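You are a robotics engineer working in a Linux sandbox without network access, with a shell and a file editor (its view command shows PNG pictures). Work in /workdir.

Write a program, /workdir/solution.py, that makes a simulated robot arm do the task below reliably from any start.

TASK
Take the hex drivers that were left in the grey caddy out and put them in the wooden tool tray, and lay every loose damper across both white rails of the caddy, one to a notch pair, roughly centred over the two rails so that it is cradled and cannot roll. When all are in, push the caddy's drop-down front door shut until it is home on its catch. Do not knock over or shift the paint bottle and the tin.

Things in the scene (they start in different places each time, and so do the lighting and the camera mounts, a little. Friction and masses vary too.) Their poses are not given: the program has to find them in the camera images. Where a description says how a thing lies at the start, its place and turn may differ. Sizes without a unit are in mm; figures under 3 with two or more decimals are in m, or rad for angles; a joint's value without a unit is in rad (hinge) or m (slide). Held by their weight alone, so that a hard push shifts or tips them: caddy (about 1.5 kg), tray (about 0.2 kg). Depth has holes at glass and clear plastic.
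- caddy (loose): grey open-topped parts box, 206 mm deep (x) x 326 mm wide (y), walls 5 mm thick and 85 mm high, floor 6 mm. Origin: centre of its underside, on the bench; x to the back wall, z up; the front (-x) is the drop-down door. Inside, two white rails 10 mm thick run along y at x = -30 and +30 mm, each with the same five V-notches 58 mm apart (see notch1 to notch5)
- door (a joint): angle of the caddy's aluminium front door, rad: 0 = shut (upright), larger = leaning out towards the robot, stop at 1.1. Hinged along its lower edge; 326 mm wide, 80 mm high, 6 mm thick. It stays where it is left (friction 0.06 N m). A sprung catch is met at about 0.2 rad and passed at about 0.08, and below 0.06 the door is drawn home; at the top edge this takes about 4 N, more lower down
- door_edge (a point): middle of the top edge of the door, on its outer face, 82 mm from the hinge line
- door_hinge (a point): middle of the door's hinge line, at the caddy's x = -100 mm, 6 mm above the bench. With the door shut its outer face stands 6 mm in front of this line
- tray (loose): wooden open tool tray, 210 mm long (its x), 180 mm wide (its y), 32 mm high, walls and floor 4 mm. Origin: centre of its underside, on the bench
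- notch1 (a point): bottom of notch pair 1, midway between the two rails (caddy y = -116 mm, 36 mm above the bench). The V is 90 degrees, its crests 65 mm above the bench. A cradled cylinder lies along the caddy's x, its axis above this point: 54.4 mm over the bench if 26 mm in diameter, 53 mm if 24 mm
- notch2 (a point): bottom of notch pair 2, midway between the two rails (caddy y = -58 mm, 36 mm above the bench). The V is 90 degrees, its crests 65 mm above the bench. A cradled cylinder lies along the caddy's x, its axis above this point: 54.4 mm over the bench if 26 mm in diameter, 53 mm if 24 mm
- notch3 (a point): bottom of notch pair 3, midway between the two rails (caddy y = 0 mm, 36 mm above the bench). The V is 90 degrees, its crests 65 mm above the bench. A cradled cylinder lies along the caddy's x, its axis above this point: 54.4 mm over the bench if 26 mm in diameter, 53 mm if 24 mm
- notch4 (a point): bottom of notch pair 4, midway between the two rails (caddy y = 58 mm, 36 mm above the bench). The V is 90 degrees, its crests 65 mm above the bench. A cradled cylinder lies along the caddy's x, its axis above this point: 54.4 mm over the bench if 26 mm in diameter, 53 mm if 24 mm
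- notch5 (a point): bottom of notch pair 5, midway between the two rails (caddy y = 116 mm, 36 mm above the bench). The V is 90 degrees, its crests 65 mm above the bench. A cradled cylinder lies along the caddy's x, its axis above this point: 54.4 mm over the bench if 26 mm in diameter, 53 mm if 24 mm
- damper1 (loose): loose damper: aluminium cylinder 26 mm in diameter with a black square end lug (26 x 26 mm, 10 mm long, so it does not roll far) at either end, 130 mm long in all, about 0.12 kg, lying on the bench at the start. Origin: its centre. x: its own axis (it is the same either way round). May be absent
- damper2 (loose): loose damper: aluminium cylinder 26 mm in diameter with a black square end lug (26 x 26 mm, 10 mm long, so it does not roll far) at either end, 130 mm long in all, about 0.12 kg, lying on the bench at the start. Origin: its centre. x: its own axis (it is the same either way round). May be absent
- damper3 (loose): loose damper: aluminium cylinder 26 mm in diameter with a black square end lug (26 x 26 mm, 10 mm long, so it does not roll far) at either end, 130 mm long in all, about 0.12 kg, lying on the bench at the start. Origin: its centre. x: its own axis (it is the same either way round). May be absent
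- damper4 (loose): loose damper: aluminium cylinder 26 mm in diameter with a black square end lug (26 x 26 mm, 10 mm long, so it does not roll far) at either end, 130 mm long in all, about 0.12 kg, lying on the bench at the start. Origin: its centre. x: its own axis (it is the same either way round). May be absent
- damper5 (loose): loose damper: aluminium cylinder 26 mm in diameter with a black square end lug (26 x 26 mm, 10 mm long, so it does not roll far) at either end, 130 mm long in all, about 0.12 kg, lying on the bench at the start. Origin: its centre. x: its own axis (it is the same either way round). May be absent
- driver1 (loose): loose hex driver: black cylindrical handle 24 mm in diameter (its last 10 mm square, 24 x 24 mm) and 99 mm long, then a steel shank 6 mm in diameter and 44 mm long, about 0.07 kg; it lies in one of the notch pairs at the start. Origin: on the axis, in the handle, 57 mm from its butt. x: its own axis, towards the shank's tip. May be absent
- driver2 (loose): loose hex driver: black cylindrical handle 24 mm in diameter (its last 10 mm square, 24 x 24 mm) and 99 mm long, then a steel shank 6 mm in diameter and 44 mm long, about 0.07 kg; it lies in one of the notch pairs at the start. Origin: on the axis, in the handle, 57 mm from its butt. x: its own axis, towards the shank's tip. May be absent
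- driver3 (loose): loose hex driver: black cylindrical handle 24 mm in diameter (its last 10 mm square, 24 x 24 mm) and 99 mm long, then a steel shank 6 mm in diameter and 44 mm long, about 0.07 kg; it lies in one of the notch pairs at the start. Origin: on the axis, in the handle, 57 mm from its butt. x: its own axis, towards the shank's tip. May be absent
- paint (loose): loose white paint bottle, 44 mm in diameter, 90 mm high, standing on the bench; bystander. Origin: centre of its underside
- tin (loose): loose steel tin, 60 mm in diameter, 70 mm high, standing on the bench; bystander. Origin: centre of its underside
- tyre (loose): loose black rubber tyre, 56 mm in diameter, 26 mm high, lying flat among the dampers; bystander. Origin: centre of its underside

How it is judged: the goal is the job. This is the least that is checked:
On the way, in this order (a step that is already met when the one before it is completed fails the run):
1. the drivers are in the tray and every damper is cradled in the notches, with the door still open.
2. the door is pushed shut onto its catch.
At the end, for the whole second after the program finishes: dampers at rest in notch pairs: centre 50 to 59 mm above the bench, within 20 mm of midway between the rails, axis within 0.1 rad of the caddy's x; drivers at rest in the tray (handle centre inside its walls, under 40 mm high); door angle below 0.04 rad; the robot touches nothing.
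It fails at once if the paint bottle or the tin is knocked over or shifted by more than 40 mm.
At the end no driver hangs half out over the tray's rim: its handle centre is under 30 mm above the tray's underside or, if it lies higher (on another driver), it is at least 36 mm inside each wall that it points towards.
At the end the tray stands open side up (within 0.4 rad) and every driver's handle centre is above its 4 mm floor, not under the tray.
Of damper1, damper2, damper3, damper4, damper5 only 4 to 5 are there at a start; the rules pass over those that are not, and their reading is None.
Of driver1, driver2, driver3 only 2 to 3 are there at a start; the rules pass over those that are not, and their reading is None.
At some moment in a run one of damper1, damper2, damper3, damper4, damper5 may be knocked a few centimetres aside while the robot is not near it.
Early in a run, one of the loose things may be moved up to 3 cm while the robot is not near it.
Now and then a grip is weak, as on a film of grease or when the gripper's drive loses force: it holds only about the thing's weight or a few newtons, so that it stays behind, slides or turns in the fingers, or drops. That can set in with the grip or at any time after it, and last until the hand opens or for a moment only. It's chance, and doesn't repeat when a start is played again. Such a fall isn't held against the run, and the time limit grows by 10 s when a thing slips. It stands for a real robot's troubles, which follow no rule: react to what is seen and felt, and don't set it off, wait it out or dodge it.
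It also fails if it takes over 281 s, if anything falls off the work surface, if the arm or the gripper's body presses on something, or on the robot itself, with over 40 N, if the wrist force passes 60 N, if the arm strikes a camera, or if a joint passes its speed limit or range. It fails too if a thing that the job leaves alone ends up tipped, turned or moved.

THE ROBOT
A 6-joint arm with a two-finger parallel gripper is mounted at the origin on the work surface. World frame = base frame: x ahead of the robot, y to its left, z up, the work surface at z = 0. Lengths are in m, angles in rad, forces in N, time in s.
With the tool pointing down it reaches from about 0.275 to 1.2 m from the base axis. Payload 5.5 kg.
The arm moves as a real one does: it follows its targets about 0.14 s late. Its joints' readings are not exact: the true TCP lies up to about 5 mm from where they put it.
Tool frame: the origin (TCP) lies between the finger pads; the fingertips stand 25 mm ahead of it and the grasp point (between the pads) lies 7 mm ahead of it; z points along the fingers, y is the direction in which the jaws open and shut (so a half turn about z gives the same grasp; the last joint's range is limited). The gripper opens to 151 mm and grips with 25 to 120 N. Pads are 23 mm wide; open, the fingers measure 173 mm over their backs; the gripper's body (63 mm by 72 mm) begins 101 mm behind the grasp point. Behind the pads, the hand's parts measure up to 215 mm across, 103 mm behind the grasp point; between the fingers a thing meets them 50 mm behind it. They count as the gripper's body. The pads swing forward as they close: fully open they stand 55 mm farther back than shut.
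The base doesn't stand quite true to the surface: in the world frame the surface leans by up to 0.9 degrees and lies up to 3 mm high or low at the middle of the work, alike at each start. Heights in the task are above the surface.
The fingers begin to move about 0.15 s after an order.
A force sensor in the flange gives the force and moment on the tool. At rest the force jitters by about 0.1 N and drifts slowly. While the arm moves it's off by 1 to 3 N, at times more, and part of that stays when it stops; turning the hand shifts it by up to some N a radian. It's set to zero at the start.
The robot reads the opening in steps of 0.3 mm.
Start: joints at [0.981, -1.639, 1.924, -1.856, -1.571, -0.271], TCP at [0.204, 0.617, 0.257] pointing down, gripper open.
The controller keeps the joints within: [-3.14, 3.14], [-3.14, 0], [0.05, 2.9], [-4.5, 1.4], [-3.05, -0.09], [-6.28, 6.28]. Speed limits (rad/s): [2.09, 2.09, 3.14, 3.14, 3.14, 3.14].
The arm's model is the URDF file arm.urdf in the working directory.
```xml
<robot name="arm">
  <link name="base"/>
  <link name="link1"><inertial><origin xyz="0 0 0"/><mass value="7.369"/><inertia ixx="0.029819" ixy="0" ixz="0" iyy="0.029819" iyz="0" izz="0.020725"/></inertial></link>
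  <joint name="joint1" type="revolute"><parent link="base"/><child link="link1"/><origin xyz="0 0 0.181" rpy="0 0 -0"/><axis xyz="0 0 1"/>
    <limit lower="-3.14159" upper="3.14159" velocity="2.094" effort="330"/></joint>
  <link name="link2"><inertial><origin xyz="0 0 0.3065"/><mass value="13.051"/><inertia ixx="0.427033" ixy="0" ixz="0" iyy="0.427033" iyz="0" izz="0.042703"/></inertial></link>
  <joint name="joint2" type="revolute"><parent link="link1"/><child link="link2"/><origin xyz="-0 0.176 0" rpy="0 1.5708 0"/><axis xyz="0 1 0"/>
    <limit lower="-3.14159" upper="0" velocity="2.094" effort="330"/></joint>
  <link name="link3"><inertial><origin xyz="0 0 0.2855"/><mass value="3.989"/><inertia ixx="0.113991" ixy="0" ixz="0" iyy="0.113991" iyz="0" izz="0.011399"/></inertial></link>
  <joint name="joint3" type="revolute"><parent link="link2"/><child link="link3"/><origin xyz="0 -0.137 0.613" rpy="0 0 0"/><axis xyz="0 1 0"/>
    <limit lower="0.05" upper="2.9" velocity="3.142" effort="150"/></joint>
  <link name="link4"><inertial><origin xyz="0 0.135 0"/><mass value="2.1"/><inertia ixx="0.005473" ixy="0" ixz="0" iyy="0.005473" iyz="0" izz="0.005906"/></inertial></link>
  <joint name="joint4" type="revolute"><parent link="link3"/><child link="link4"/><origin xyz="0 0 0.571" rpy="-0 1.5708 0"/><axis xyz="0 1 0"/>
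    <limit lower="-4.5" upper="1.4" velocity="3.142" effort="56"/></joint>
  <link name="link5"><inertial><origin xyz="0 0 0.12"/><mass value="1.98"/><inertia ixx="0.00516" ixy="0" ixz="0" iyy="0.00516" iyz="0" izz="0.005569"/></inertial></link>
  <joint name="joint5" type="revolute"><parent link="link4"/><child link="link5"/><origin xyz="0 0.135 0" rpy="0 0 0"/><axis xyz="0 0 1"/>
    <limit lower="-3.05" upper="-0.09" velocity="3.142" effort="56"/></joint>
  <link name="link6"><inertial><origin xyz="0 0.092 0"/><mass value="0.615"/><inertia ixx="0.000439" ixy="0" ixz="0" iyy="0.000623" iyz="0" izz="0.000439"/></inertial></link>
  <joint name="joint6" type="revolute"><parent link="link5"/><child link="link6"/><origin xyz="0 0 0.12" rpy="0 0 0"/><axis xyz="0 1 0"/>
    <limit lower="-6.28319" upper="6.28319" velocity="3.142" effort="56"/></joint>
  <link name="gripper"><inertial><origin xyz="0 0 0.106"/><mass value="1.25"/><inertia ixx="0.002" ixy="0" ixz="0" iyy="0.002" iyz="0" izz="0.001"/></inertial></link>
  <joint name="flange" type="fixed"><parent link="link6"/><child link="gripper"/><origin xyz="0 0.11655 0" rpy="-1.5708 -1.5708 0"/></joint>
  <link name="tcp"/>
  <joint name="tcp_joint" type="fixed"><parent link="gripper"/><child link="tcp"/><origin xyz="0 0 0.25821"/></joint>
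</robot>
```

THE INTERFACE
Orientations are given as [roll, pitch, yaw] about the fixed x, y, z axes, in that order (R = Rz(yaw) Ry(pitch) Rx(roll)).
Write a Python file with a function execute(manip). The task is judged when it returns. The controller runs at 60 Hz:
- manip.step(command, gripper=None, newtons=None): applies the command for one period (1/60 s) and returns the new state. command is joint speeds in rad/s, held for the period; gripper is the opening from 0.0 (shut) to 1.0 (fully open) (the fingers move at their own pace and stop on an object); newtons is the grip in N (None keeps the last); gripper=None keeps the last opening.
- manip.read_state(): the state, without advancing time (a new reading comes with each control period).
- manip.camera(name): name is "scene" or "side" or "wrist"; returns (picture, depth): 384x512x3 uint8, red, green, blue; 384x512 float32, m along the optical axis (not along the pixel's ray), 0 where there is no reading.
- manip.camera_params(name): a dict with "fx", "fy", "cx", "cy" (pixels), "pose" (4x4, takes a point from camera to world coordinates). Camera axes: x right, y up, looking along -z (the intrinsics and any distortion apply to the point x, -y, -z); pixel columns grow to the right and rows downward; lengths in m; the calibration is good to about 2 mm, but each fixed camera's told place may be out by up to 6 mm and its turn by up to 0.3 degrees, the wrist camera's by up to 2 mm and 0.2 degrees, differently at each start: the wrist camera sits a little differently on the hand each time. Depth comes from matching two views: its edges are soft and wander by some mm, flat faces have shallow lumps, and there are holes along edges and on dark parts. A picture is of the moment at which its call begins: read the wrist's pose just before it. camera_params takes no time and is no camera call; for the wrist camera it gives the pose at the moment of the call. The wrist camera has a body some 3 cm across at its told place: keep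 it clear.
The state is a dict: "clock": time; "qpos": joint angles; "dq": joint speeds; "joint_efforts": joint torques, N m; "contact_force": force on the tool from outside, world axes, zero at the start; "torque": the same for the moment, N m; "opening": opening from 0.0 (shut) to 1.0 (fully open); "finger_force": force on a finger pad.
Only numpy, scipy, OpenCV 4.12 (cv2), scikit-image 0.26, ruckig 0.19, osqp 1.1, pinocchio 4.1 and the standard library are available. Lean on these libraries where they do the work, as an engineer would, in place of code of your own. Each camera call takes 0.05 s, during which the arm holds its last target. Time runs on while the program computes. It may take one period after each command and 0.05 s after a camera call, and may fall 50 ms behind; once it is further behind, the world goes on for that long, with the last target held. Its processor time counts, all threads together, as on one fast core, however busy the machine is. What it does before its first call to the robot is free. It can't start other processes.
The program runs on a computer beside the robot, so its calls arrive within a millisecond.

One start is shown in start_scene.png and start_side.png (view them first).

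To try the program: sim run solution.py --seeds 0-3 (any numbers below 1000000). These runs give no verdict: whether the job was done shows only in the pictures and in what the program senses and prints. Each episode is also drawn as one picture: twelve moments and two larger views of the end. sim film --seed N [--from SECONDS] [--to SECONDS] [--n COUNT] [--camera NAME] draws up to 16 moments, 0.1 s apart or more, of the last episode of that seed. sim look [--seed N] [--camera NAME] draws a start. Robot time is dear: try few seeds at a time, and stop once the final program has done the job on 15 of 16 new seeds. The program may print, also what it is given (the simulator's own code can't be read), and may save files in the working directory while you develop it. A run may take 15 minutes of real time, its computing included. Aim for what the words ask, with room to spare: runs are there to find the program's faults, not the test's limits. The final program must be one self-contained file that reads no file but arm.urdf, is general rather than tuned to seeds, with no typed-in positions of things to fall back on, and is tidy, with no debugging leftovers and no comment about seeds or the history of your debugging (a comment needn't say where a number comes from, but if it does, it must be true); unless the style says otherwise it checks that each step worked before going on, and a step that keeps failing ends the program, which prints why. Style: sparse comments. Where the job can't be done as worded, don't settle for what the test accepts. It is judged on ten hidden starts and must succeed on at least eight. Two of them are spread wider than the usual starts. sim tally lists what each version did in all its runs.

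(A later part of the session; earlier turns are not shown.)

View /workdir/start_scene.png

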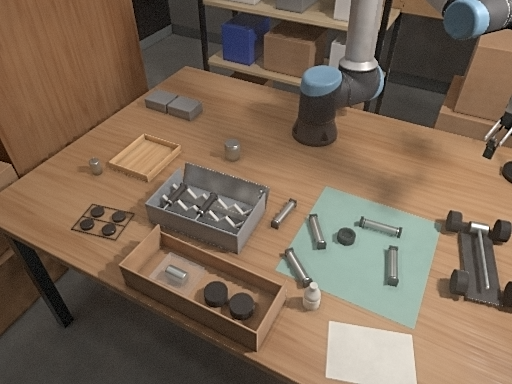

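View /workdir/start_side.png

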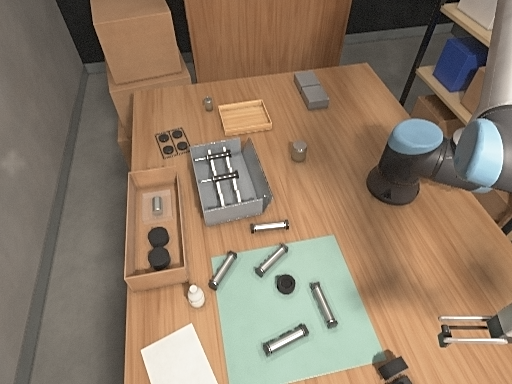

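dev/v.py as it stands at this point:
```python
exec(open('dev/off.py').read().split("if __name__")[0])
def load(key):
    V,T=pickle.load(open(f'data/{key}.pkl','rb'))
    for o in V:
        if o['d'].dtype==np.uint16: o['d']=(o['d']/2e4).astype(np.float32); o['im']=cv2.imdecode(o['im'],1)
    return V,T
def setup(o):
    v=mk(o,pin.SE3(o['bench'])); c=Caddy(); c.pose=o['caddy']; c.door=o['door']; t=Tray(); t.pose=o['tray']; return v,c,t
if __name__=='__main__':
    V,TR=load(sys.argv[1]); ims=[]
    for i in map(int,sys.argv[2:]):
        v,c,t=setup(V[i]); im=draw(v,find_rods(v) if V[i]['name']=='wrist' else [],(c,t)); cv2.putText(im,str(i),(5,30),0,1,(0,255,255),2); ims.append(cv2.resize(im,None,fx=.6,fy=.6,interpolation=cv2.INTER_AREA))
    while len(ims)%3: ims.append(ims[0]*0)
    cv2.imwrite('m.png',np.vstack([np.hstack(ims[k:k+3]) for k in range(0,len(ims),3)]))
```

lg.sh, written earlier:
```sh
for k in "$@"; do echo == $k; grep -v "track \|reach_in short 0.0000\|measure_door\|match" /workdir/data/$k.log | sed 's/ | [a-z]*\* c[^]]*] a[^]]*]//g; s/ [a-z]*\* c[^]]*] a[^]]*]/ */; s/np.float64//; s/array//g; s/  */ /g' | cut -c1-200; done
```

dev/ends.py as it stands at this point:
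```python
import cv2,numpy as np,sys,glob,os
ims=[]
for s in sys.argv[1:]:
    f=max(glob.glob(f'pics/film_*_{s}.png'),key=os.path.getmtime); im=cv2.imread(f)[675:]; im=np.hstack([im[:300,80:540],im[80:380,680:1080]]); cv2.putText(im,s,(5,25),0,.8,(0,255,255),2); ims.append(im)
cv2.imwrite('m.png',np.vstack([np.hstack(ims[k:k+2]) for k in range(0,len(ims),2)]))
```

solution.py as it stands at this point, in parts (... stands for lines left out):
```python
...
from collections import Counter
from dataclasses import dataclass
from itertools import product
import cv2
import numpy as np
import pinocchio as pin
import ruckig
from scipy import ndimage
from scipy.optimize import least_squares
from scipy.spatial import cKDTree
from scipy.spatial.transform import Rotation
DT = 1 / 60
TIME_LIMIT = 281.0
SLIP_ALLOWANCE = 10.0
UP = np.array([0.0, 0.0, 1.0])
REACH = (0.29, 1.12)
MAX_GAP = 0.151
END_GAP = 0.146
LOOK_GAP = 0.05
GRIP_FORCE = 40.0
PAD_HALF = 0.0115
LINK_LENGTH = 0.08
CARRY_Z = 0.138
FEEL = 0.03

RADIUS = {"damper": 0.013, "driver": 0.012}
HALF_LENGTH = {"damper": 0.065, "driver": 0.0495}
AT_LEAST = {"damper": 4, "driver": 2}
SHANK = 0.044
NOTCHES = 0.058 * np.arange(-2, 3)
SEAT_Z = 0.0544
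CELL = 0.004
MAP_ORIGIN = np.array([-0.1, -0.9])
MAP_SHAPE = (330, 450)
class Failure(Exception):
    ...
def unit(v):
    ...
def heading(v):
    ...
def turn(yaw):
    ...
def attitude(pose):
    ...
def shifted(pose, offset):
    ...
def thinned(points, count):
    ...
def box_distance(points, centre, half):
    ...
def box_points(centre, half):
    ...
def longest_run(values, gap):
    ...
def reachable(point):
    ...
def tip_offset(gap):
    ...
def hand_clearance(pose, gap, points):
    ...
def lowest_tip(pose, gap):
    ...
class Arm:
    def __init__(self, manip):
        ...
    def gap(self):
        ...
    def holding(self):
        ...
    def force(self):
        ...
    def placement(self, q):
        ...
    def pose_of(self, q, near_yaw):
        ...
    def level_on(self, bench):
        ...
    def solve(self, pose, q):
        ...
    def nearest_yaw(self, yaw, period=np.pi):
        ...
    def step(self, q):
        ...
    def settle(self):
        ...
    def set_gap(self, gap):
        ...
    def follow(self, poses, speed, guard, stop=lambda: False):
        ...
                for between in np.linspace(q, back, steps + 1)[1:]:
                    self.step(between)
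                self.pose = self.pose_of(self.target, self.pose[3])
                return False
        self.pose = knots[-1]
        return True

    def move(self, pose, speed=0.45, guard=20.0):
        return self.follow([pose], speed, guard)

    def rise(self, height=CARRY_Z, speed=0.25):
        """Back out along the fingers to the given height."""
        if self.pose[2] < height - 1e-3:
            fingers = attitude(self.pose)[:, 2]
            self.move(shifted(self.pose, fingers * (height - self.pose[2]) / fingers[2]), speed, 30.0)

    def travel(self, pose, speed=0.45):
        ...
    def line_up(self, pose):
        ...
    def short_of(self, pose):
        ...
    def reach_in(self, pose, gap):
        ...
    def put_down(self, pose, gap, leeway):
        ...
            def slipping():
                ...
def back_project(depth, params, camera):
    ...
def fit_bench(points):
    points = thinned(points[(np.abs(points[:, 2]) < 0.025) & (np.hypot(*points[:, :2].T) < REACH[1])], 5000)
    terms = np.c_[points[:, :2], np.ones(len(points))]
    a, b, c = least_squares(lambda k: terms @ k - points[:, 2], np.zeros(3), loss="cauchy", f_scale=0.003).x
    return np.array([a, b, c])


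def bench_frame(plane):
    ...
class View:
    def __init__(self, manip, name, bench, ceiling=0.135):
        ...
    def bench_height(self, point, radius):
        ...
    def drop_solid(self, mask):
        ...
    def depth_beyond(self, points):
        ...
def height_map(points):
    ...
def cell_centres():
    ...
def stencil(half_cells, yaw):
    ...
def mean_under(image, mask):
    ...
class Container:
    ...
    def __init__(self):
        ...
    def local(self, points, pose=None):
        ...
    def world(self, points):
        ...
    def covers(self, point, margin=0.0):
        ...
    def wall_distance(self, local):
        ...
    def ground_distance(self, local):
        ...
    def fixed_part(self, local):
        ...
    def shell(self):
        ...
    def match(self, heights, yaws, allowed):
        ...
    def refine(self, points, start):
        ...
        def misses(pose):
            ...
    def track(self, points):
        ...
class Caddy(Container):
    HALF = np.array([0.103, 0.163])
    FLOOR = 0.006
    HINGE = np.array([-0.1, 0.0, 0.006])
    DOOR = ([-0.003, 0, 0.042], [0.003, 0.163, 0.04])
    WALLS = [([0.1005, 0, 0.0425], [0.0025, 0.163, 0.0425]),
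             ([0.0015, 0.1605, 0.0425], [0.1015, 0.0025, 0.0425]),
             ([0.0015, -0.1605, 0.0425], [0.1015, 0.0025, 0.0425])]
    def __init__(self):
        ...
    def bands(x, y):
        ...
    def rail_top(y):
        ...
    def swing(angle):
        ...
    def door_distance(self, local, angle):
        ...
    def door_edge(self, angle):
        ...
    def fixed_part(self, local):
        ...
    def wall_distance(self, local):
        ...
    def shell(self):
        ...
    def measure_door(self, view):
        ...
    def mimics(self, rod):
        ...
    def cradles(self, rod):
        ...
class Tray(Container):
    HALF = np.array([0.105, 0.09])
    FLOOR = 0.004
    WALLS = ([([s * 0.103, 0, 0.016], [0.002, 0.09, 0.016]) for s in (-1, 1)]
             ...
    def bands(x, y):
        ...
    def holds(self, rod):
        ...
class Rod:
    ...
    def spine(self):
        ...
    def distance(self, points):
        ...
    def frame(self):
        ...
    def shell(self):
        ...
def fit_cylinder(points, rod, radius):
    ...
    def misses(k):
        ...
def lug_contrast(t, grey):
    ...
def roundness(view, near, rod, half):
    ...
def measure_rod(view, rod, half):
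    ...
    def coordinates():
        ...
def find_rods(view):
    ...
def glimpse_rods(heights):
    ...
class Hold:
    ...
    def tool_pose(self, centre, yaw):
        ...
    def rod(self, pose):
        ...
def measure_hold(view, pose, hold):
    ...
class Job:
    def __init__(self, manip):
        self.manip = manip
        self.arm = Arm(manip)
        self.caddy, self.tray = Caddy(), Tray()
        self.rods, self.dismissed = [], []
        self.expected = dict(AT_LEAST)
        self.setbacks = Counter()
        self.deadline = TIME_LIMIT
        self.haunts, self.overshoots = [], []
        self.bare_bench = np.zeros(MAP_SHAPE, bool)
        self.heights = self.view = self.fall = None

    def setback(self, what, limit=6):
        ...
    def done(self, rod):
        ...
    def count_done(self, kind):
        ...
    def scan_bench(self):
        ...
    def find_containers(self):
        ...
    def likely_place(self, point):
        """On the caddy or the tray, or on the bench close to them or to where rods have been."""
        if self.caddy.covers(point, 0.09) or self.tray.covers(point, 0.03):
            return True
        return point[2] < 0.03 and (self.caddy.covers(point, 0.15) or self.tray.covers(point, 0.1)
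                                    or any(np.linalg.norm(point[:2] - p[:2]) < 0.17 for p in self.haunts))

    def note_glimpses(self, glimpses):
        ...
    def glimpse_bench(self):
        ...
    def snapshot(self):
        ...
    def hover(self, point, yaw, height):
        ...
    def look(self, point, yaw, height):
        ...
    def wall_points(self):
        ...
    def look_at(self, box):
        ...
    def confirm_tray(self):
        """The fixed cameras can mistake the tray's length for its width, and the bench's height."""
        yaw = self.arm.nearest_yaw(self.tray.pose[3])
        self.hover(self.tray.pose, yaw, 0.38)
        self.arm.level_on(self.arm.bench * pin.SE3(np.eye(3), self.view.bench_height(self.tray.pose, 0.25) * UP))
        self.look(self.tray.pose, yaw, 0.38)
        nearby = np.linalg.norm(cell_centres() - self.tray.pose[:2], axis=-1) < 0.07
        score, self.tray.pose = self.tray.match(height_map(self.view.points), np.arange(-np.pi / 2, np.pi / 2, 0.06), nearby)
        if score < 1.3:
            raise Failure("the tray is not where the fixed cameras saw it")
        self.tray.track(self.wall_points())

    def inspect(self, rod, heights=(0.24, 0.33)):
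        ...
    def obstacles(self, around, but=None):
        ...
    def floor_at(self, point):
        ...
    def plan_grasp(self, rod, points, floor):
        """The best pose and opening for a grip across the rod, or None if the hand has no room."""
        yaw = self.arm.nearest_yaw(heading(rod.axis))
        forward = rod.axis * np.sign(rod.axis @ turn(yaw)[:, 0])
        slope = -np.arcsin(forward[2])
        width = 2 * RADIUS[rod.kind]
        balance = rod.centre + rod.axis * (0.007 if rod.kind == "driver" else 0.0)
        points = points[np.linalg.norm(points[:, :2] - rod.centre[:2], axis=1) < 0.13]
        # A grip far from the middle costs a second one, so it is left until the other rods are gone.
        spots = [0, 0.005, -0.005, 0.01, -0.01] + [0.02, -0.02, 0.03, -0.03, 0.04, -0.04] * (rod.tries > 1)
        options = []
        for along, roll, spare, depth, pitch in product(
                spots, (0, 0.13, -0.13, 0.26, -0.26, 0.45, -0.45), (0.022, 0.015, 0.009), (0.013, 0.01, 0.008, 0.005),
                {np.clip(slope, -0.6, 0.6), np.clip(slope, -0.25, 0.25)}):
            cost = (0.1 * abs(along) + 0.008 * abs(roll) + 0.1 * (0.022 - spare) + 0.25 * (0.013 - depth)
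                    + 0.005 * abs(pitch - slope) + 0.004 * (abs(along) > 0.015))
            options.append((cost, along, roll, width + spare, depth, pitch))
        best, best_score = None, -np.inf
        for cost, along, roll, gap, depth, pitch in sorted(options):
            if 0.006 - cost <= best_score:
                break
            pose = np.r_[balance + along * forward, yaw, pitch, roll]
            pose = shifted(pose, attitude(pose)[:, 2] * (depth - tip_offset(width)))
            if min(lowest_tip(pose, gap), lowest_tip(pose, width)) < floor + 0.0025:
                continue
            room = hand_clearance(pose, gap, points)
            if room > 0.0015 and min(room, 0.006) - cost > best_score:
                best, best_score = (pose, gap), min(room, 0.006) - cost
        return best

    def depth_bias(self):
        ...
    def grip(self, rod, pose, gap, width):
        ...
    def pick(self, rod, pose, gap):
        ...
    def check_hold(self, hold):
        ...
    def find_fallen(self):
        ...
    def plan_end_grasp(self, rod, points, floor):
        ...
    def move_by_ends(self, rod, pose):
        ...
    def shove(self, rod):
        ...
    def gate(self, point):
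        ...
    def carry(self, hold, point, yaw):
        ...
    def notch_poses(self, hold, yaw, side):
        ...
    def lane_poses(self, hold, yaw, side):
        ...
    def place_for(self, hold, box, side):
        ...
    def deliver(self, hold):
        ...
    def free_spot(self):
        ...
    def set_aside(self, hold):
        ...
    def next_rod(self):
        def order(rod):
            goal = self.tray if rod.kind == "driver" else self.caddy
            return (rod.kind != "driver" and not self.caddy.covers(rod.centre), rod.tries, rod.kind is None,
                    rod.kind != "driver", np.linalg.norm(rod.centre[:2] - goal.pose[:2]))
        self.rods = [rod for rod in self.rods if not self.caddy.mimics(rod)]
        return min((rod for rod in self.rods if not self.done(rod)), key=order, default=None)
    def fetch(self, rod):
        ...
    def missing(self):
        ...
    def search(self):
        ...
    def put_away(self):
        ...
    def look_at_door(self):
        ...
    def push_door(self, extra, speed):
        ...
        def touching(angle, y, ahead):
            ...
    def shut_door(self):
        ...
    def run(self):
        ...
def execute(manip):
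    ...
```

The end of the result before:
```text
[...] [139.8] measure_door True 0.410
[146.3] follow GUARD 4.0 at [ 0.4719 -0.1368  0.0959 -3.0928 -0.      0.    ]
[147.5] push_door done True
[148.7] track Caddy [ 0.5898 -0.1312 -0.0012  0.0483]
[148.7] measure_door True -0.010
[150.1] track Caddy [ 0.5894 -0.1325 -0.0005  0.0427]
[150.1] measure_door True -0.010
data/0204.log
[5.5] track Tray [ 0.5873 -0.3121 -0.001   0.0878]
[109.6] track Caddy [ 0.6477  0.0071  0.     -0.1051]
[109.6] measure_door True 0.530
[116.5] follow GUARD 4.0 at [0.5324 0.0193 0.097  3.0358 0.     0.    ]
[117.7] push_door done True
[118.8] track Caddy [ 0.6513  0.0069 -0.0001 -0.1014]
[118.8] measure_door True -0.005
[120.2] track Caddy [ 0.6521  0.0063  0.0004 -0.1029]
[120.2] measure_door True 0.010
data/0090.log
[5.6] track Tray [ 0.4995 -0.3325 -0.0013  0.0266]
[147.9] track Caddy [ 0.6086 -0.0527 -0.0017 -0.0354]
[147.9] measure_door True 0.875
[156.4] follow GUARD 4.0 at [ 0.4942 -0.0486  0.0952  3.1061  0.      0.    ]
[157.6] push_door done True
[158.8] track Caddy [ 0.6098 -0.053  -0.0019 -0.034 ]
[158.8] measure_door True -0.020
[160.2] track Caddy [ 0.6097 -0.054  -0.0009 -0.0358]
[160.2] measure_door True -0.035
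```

```bash
cd /workdir; cat > dev/doors.py <<'E'
import cv2,numpy as np,sys,glob,os
ims=[]
for s in sys.argv[1:]:
    f=max(glob.glob(f'pics/film_*_{s}.png'),key=os.path.getmtime); im=cv2.imread(f)[675:]
    im=np.hstack([cv2.resize(im[0:60,x:x+90],None,fx=4.5,fy=4.5,interpolation=cv2.INTER_CUBIC) for x in(110,430)]); cv2.putText(im,s,(5,25),0,.8,(0,255,255),2); ims.append(im)
cv2.imwrite('m2.png',np.vstack([np.hstack(ims[k:k+2]) for k in range(0,len(ims),2)]))
E
python dev/doors.py 102 100 21 22; sh dev/lg.sh 7224 | sed -n '8,60p'; python dev/v.py 7224 $(sed -n '/^\[[2-9][0-9]\./p' data/7224.log | grep -o "look v[0-9]*" | cut -c7- | sed -n '2p;6p;8p;9p;10p;11p;12p;14p;16p')
```

View /workdir/m2.png

View /workdir/m.png

```text
[14.7] measure_hold v6 (([-0.0057, 0. , 0.01 ]), (0.0)) was [-0.007 0. 0.0111] gap 0.0213
[15.2] INJECT driver [-0.0019 -0.1769 0.1407]
[16.7] setback a driver slipped out of the fingers
[18.2] look v7 driver c[ -7 -283 12] a[ 1. 0.07 -0.03] | driver c[-6 58 51] a[ 1. -0.01 -0.01] | driver c[-16 1 52] a[ 1. -0.04 -0.01] known 8
[19.4] look v8 driver c[ -9 -283 12] a[ 1. 0.04 -0.01] known 8
[19.4] inspect driver c[ -7 -283 12] a[ 1. 0.07 -0.03] -> driver c[ -9 -283 12] a[ 1. 0.04 -0.01]
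[21.2] look v9 damper c[ 8 226 11] a[ 0.97 -0.23 0. ] | driver c[-4 57 52] a[ 1. 0.01 -0.01] | driver c[-14 -1 53] a[ 1. -0.01 -0.01] known 8
[21.2] inspect driver c[-16 1 52] a[ 1. -0.04 -0.01] -> driver c[-14 -1 53] a[ 1. -0.01 -0.01]
[21.2] plan_grasp [ 0.007 -0.0007 0.0111 -0.0995 0.0061 0. ] gap 0.046 room 0.0066 floor 0.0039
[26.6] measure_hold v10 (([-0.0064, 0. , 0.011 ]), (0.0)) was [-0.007 -0. 0.0122] gap 0.0213
[27.6] INJECT driver [-0.0003 -0.2045 0.1401]
[29.1] setback a driver slipped out of the fingers
[30.5] look v11 driver c[ -7 -284 12] a[ 1. 0.01 -0.02] | driver c[ -12 -256 12] a[ 1. 0.06 -0.01] | driver c[-6 59 51] a[ 1. 0. -0.01] known 8
[31.7] look v12 driver c[ -11 -255 12] a[ 1. 0.03 -0.02] | driver c[ -9 -283 12] a[ 1. 0.01 -0. ] known 8
[31.7] inspect driver c[ -12 -256 12] a[ 1. 0.06 -0.01] -> driver c[ -11 -255 12] a[ 1. 0.03 -0.02]
[33.5] look v13 damper c[ 11 226 11] a[ 0.97 -0.23 0. ] | driver c[-4 57 52] a[ 1. 0. -0.] | damper c[-280 329 11] a[ 0.97 0.23 -0.01] known 8
[33.5] inspect driver c[-6 59 51] a[ 1. 0. -0.01] -> driver c[-4 57 52] a[ 1. 0. -0.]
[33.5] plan_grasp [ 0.007 -0.0006 0.0111 -0.0865 0.0037 0. ] gap 0.046 room 0.0125 floor 0.0046
[38.9] measure_hold v14 (([-0.0063, 0. , 0.0121]), (-0.02)) was [-0.007 -0. 0.0122] gap 0.0213
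[41.8] measure_hold v15 (([-0.0062, 0. , 0.0121]), (-0.02)) was [-0.0063 0. 0.0121] gap 0.0213
[44.2] follow GUARD 5.0 at [ 0.5599 -0.4052 0.0526 -0.0674 0.02 -0. ]
[46.5] look v16 * | driver c[ -14 -254 11] a[1. 0.03 0. ] | driver c[ -11 -283 11] a[ 1. -0. -0.01] known 8
[47.9] look v17 driver c[ -11 -283 11] a[ 1. 0.02 -0.01] | driver c[ -13 -255 11] a[ 1. 0.04 -0. ] known 8
[47.9] inspect driver c[ -11 -283 11] a[ 1. -0. -0.01] -> driver c[ -11 -283 11] a[ 1. 0.02 -0.01]
[47.9] setback no room for the fingers across a driver
[49.5] look v18 * | driver c[ -12 -284 11] a[ 1. -0.02 -0.01] | driver c[ -14 -256 11] a[ 1. 0.03 -0.03] known 8
[49.5] inspect driver c[ -11 -283 11] a[ 1. 0.02 -0.01] -> driver c[ -12 -284 11] a[ 1. -0.02 -0.01]
[57.4] shove done None
[59.1] look v19 * | driver c[ -56 -284 11] a[ 1. 0.03 -0.01] | driver c[ -12 -255 11] a[ 1. 0.05 -0.02] known 8
[59.1] inspect driver c[ -14 -256 11] a[ 1. 0.03 -0.03] -> driver c[ -12 -255 11] a[ 1. 0.05 -0.02]
[59.1] plan_grasp [ 0.0472 -0.002 0.0184 -0.0424 0.0153 0. ] gap 0.033 room 0.0016 floor -0.0014
[65.0] measure_hold v20 (([-0.0028, 0. , 0.0291]), (-0.04)) was [-0.047 -0. 0.0202] gap 0.0207
[66.6] measure_hold v21 (([-0.0033, 0. , 0.0291]), (-0.02)) was [-0.0028 0. 0.0291] gap 0.0207
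[72.1] look v22 * | driver c[ -47 -386 33] a[ 0.96 0.05 -0.29] | driver c[ -58 -283 11] a[ 1. 0.01 -0.01] known 8
[72.1] setback a driver is not seen lying in its place
[73.4] look v23 * | driver c[ -46 -385 32] a[ 0.96 0.01 -0.29] | driver c[ -57 -282 11] a[ 1. 0. -0.01] known 8
[73.4] inspect driver c[ -47 -386 33] a[ 0.96 0.05 -0.29] -> driver c[ -46 -385 32] a[ 0.96 0.01 -0.29]
[73.4] plan_grasp [ 0.0099 -0.0008 0.0086 -0.0816 0.2962 0. ] gap 0.046 room 0.0104 floor 0.0027
[79.8] measure_hold v24 (([-0.0068, 0. , 0.01 ]), (0.0)) was [-0.0068 0. 0.0117] gap 0.0217
[80.7] measure_hold v25 (([-0.0063, 0. , 0.0113]), (-0.04)) was [-0.0068 0. 0.01 ] gap 0.0217
[86.6] look v26 driver c[ -57 -283 11] a[1. 0.02 0. ] known 8
[88.0] look v27 * | driver c[ -57 -283 11] a[ 1. -0.01 -0.01] known 8
[88.0] inspect driver c[ -57 -283 11] a[1. 0.02 0. ] -> driver c[ -57 -283 11] a[ 1. -0.01 -0.01]
[88.0] setback no room for the fingers across a driver
[89.6] look v28 * | driver c[ -56 -283 10] a[ 1. -0.01 -0.01] known 8
[89.6] inspect driver c[ -57 -283 11] a[ 1. -0.01 -0.01] -> driver c[ -56 -283 10] a[ 1. -0.01 -0.01]
[97.8] shove done None
[99.6] look v29 driver c[-113 -282 11] a[ 1. -0.01 -0. ] known 8
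[99.6] inspect driver c[-122 -282 10] a[ 1. -0.01 -0.01] -> driver c[-113 -282 11] a[ 1. -0.01 -0. ]
[99.6] plan_grasp [ 0.0021 -0.0002 0.0161 -3.2431 -0.0039 0. ] gap 0.046 room 0.0072 floor -0.0012
[105.3] measure_hold v30 (([0.0018, 0. , 0.018 ]), (-0.02)) was [0.002 0. 0.0172] gap 0.0210
[106.6] measure_hold v31 (([0.0018, 0. , 0.018 ]), (-0.02)) was [0.0018 0. 0.018 ] gap 0.0210
[108.3] INJECT driver [-0.0059 -0.3846 0.0694]
```

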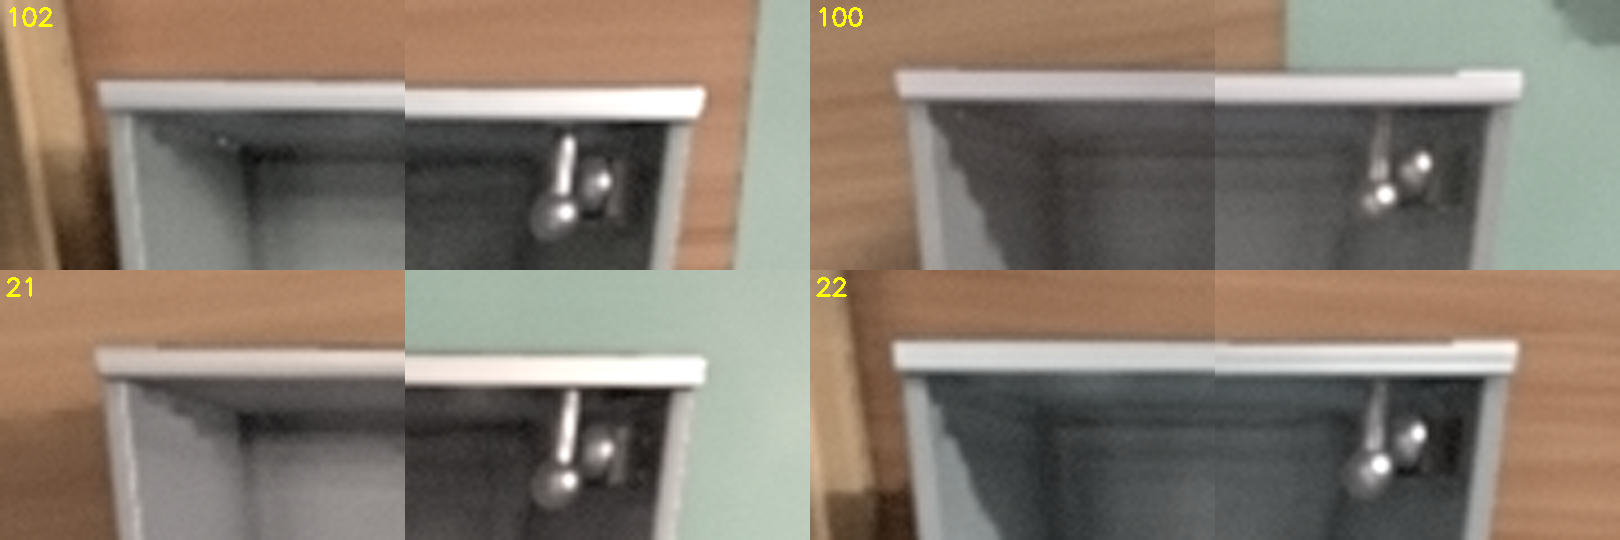

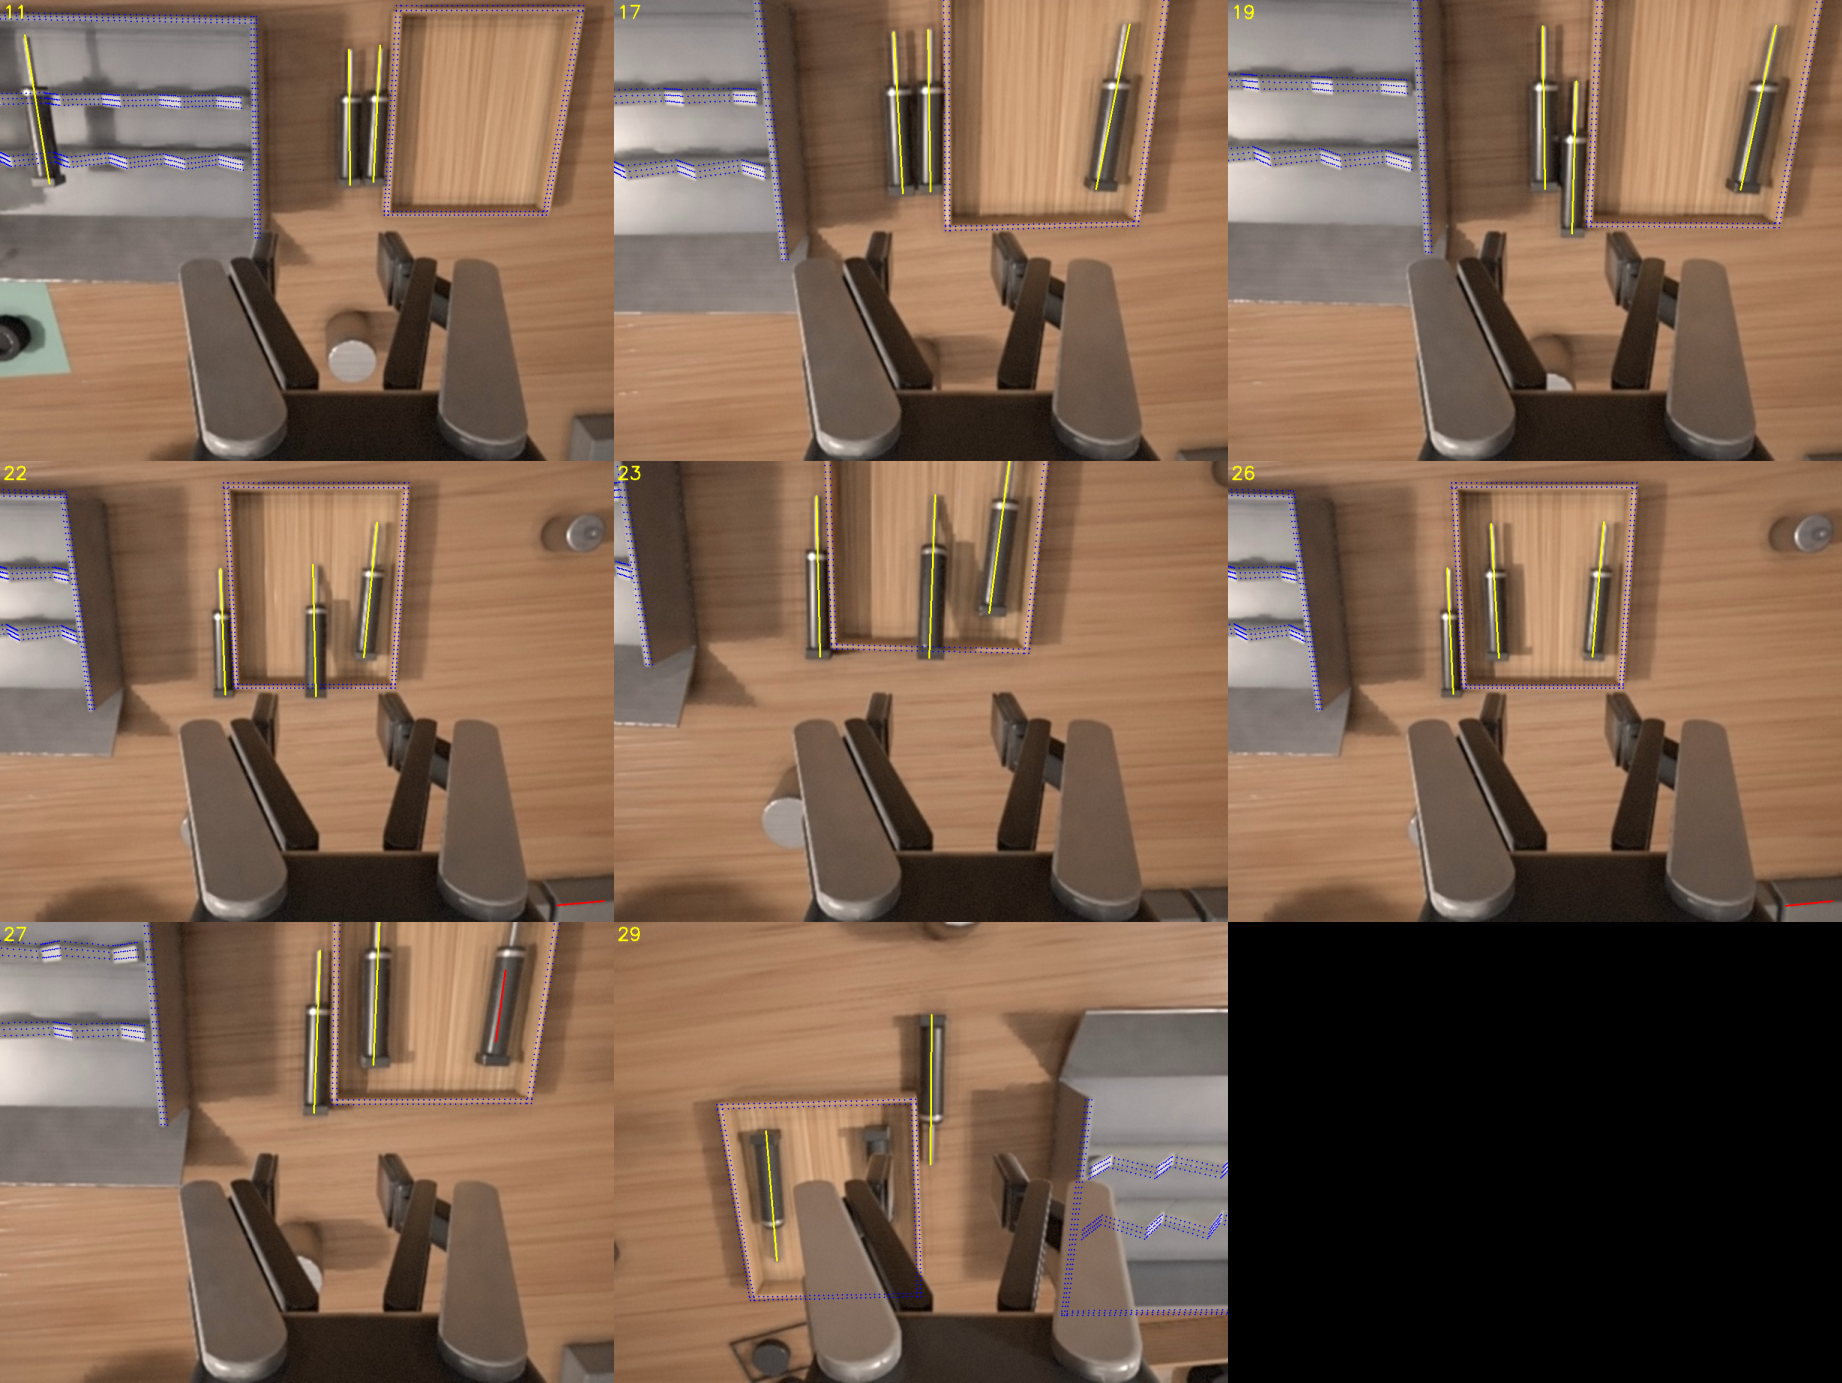

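```bash
cd /workdir; python - <<'E'
exec(open('dev/ed.py').read())
rep('''* (rod.tries > 1)
''','''* (rod.tries > 1)
        spots = [s for s in spots if np.linalg.norm(balance + s * forward - rod.centre) < HALF_LENGTH[rod.kind] - 0.024]
''')
rep('''    def move(self, pose, speed=0.45, guard=20.0):''','''    def move(self, pose, speed, guard=20.0):''')
rep("def rise(self, height=CARRY_Z, speed=0.25):","def rise(self, height=CARRY_Z):")
rep("/ fingers[2]), speed, 30.0)","/ fingers[2]), 0.25, 30.0)")
s=s.replace("self.haunts","self.rod_places")
rep("FEEL = 0.03","SLOW_STRETCH = 0.03")
s=s.replace("FEEL","SLOW_STRETCH")
rep('''    a, b, c = least_squares(lambda k: terms @ k - points[:, 2], np.zeros(3), loss="cauchy", f_scale=0.003).x
    return np.array([a, b, c])''','''    return least_squares(lambda k: terms @ k - points[:, 2], np.zeros(3), loss="cauchy", f_scale=0.003).x''')
rep('''        score, self.tray.pose = self.tray.match(height_map(self.view.points), np.arange(-np.pi / 2, np.pi / 2, 0.06), nearby)
''','''        yaws = np.arange(-np.pi / 2, np.pi / 2, 0.06)
        score, self.tray.pose = self.tray.match(height_map(self.view.points), yaws, nearby)
''')
rep('''                    rod.kind != "driver", np.linalg.norm(rod.centre[:2] - goal.pose[:2]))
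''','''                    rod.kind != "driver", np.linalg.norm(rod.centre[:2] - goal.pose[:2]))

''')
rep("        # A grip far from the middle costs a second one, so it is left until the other rods are gone.","        # A grip far from the middle costs a second one, so it is not used at the first try.")
E
awk 'length>122{print FILENAME": "FNR": "length}' solution.py; python - <<'E'
import ast,re
src=open('/workdir/solution.py').read(); t=ast.parse(src)
names={n.name for n in ast.walk(t) if isinstance(n,(ast.FunctionDef,ast.ClassDef))}|{n.id for n in ast.walk(t) if isinstance(n,ast.Name) and isinstance(n.ctx,ast.Store)}|{n.attr for n in ast.walk(t) if isinstance(n,ast.Attribute) and isinstance(n.ctx,ast.Store)}
print([n for n in names if len(re.findall(r'\b'+n+r'\b',src))<2])
E
sed -n '1,45p;190,305p' solution.py; sim run solution.py --seeds 2000-2007
```

```text
['target_position', 'max_velocity', 'max_acceleration', 'execute', 'max_jerk']
"""Hex drivers from the caddy into the tray, dampers into the caddy's notches, door shut.

All geometry is in a frame levelled on the bench. A tool pose is
[x, y, z, yaw, pitch, roll]; with pitch = roll = 0 the fingers point straight down.
"""
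from collections import Counter
from dataclasses import dataclass
from itertools import product

import cv2
import numpy as np
import pinocchio as pin
import ruckig
from scipy import ndimage
from scipy.optimize import least_squares
from scipy.spatial import cKDTree
from scipy.spatial.transform import Rotation

DT = 1 / 60
TIME_LIMIT = 281.0
SLIP_ALLOWANCE = 10.0
UP = np.array([0.0, 0.0, 1.0])
REACH = (0.29, 1.12)

MAX_GAP = 0.151
END_GAP = 0.146
LOOK_GAP = 0.05
GRIP_FORCE = 40.0
PAD_HALF = 0.0115
LINK_LENGTH = 0.08
CARRY_Z = 0.138
SLOW_STRETCH = 0.03

RADIUS = {"damper": 0.013, "driver": 0.012}
HALF_LENGTH = {"damper": 0.065, "driver": 0.0495}
AT_LEAST = {"damper": 4, "driver": 2}
SHANK = 0.044
NOTCHES = 0.058 * np.arange(-2, 3)
SEAT_Z = 0.0544

CELL = 0.004
MAP_ORIGIN = np.array([-0.1, -0.9])
MAP_SHAPE = (330, 450)


        while len(seen) < 150:
            self.step(self.target)
            seen.append(self.gap)
            if abs(self.gap - gap) < 0.001 or (len(seen) > 18 and np.ptp(seen[-7:]) < 0.0004):
                return

    def follow(self, poses, speed, guard, stop=lambda: False):
        """Run through the poses; stop and return False on a force over guard, or if stop() says so."""
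        knots = np.vstack([self.pose, poses])
        legs = np.diff(knots, axis=0)
        lengths = np.maximum(np.linalg.norm(legs[:, :3], axis=1), 0.25 * np.linalg.norm(legs[:, 3:], axis=1))
        stations = np.r_[0, np.cumsum(lengths + 1e-9)]
        limits = ruckig.InputParameter(1)
        limits.target_position = [stations[-1]]
        limits.max_acceleration, limits.max_jerk = [1.2], [8.0]
        while True:
            limits.max_velocity = [speed]
            profile = ruckig.Trajectory(1)
            ruckig.Ruckig(1).calculate(limits, profile)
            along = [profile.at_time(t)[0][0] for t in np.arange(DT, profile.duration + DT, DT)]
            path = [self.target]
            for pose in np.transpose([np.interp(along, stations, column) for column in knots.T]):
                path.append(self.solve(pose, path[-1]))
            if np.all(np.abs(np.diff(path, axis=0)) / DT < 0.7 * self.model.velocityLimit):
                break
            speed *= 0.7
        self.step(self.target)
        rest = self.force
        # Slow moves are those near contact: they stay guarded until the arm has caught up.
        for i, q in enumerate(path + [path[-1]] * (12 if speed <= 0.1 else 0)):
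            self.step(q)
            pressed = np.linalg.norm(self.force - rest) > guard and np.linalg.norm(self.force) > np.linalg.norm(rest)
            if pressed or stop():
                # The target leads the arm, so take it back to where the arm was.
                back = path[max(0, min(i, len(path) - 4) - 12)]
                steps = int(np.max(np.abs(back - q) / (0.5 * DT * self.model.velocityLimit))) + 1
                for between in np.linspace(q, back, steps + 1)[1:]:
                    self.step(between)
                self.pose = self.pose_of(self.target, self.pose[3])
                return False
        self.pose = knots[-1]
        return True

    def move(self, pose, speed, guard=20.0):
        return self.follow([pose], speed, guard)

    def rise(self, height=CARRY_Z):
        """Back out along the fingers to the given height."""
        if self.pose[2] < height - 1e-3:
            fingers = attitude(self.pose)[:, 2]
            self.move(shifted(self.pose, fingers * (height - self.pose[2]) / fingers[2]), 0.25, 30.0)

    def travel(self, pose, speed=0.45):
        for lift in (0.0, 0.06):
            self.rise(CARRY_Z + lift)
            start, goal = self.pose, shifted(pose, lift * UP)
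            route = start + np.linspace(0, 1, 21)[1:, None] * (goal - start)
            radius = np.hypot(route[:, 0], route[:, 1])
            route[:, :2] *= (np.clip(radius, *REACH) / radius)[:, None]
            if self.follow(route, speed, 20.0):
                return
            self.settle()
        raise Failure("the arm keeps meeting something on its way")

    def line_up(self, pose):
        """Go to where the way in along the fingers begins; returns the start of its slow last stretch."""
        fingers = attitude(pose)[:, 2]
        self.travel(shifted(pose, fingers * max(CARRY_Z - pose[2], SLOW_STRETCH) / fingers[2]))
        return shifted(pose, -SLOW_STRETCH * fingers)

    def short_of(self, pose):
        return np.linalg.norm(self.pose[:3] - pose[:3])

    def reach_in(self, pose, gap):
        """Take the empty hand to the pose; False, and out again, if something is in its way."""
        self.gap_order = gap
        near = self.line_up(pose)
        if abs(self.gap - gap) > 0.002:
            self.set_gap(gap)
        if self.move(near, 0.1, 8.0):
            self.move(pose, 0.022, 5.0)
        self.settle()
        if self.short_of(pose) > 0.007:
            self.rise()
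            return False
        return True

    def put_down(self, pose, gap, leeway):
        """Lower the load to within leeway of the pose and open; False if it is blocked or lost before."""
        near = self.line_up(pose)
        released = False
        if self.holding and self.follow([near], 0.1, 8.0, lambda: not self.holding):
            held = self.gap

            def slipping():
                return abs(self.gap - held) > 0.0012

            self.follow([pose], 0.022, 5.0, slipping)
            # Fingers that shut just above a fallen rod would wedge it against the floor.
            released = slipping() or self.short_of(pose) < leeway
        if released:
            self.set_gap(gap)
        self.rise()
        return released


# ---------------------------------------------------------------- views

def back_project(depth, params, camera):
    row, col = np.indices(depth.shape)
    rays = np.stack([(col - params["cx"]) / params["fx"], (params["cy"] - row) / params["fy"],
                     -np.ones(depth.shape)], -1)
    return (rays * depth[..., None]) @ camera[:3, :3].T + camera[:3, 3]


def fit_bench(points):
seed 2000: ran (150.82 s, 9.91 s of it while the program computed)
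  peaks (forces smoothed over 0.04 s; joint_speed as a share of its limit): {'wrist_N': 12.22, 'joint_speed': 0.63}
  printed:
    Done: 3 drivers in the tray, 4 dampers cradled, door shut.
seed 2001: ran (148.6 s, 7.9 s of it while the program computed)
  peaks (forces smoothed over 0.04 s; joint_speed as a share of its limit): {'wrist_N': 12.21, 'joint_speed': 0.57}
  printed:
    96 s: a damper slipped out of the fingers
    Done: 2 drivers in the tray, 5 dampers cradled, door shut.
seed 2002: ran (134.23 s, 8.07 s of it while the program computed)
  peaks (forces smoothed over 0.04 s; joint_speed as a share of its limit): {'wrist_N': 12.11, 'joint_speed': 0.67}
  printed:
    65 s: a damper slipped out of the fingers
    Done: 2 drivers in the tray, 4 dampers cradled, door shut.
seed 2003: stopped at 122.46 s: the force at the wrist passed 60 N (122.46 s, 6.67 s of it while the program computed)
  peaks (forces smoothed over 0.04 s; joint_speed as a share of its limit): {'wrist_N': 72.45, 'joint_speed': 0.63}
seed 2004: ran (138.39 s, 8.36 s of it while the program computed)
  peaks (forces smoothed over 0.04 s; joint_speed as a share of its limit): {'wrist_N': 12.51, 'joint_speed': 0.57}
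  printed:
    Done: 3 drivers in the tray, 4 dampers cradled, door shut.
seed 2005: ran (137.71 s, 8.03 s of it while the program computed)
  peaks (forces smoothed over 0.04 s; joint_speed as a share of its limit): {'wrist_N': 12.17, 'joint_speed': 0.62}
  printed:
    Done: 3 drivers in the tray, 4 dampers cradled, door shut.
seed 2006: ran (149.46 s, 10.36 s of it while the program computed)
  peaks (forces smoothed over 0.04 s; joint_speed as a share of its limit): {'wrist_N': 14.57, 'joint_speed': 0.6}
  printed:
    113 s: a damper slipped out of the fingers
    Done: 3 drivers in the tray, 4 dampers cradled, door shut.
seed 2007: ran (129.3 s, 7.08 s of it while the program computed)
  peaks (forces smoothed over 0.04 s; joint_speed as a share of its limit): {'wrist_N': 13.18, 'joint_speed': 0.59}
  printed:
    Done: 2 drivers in the tray, 4 dampers cradled, door shut.
seed 2000 drawn, picture: /workdir/pics/film_32_2000.png
seed 2001 drawn, picture: /workdir/pics/film_32_2001.png
seed 2002 drawn, picture: /workdir/pics/film_32_2002.png
seed 2003 drawn, picture: /workdir/pics/film_32_2003.png
seed 2004 drawn, picture: /workdir/pics/film_32_2004.png
seed 2005 drawn, picture: /workdir/pics/film_32_2005.png
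seed 2006 drawn, picture: /workdir/pics/film_32_2006.png
seed 2007 drawn, picture: /workdir/pics/film_32_2007.png
8 run
```

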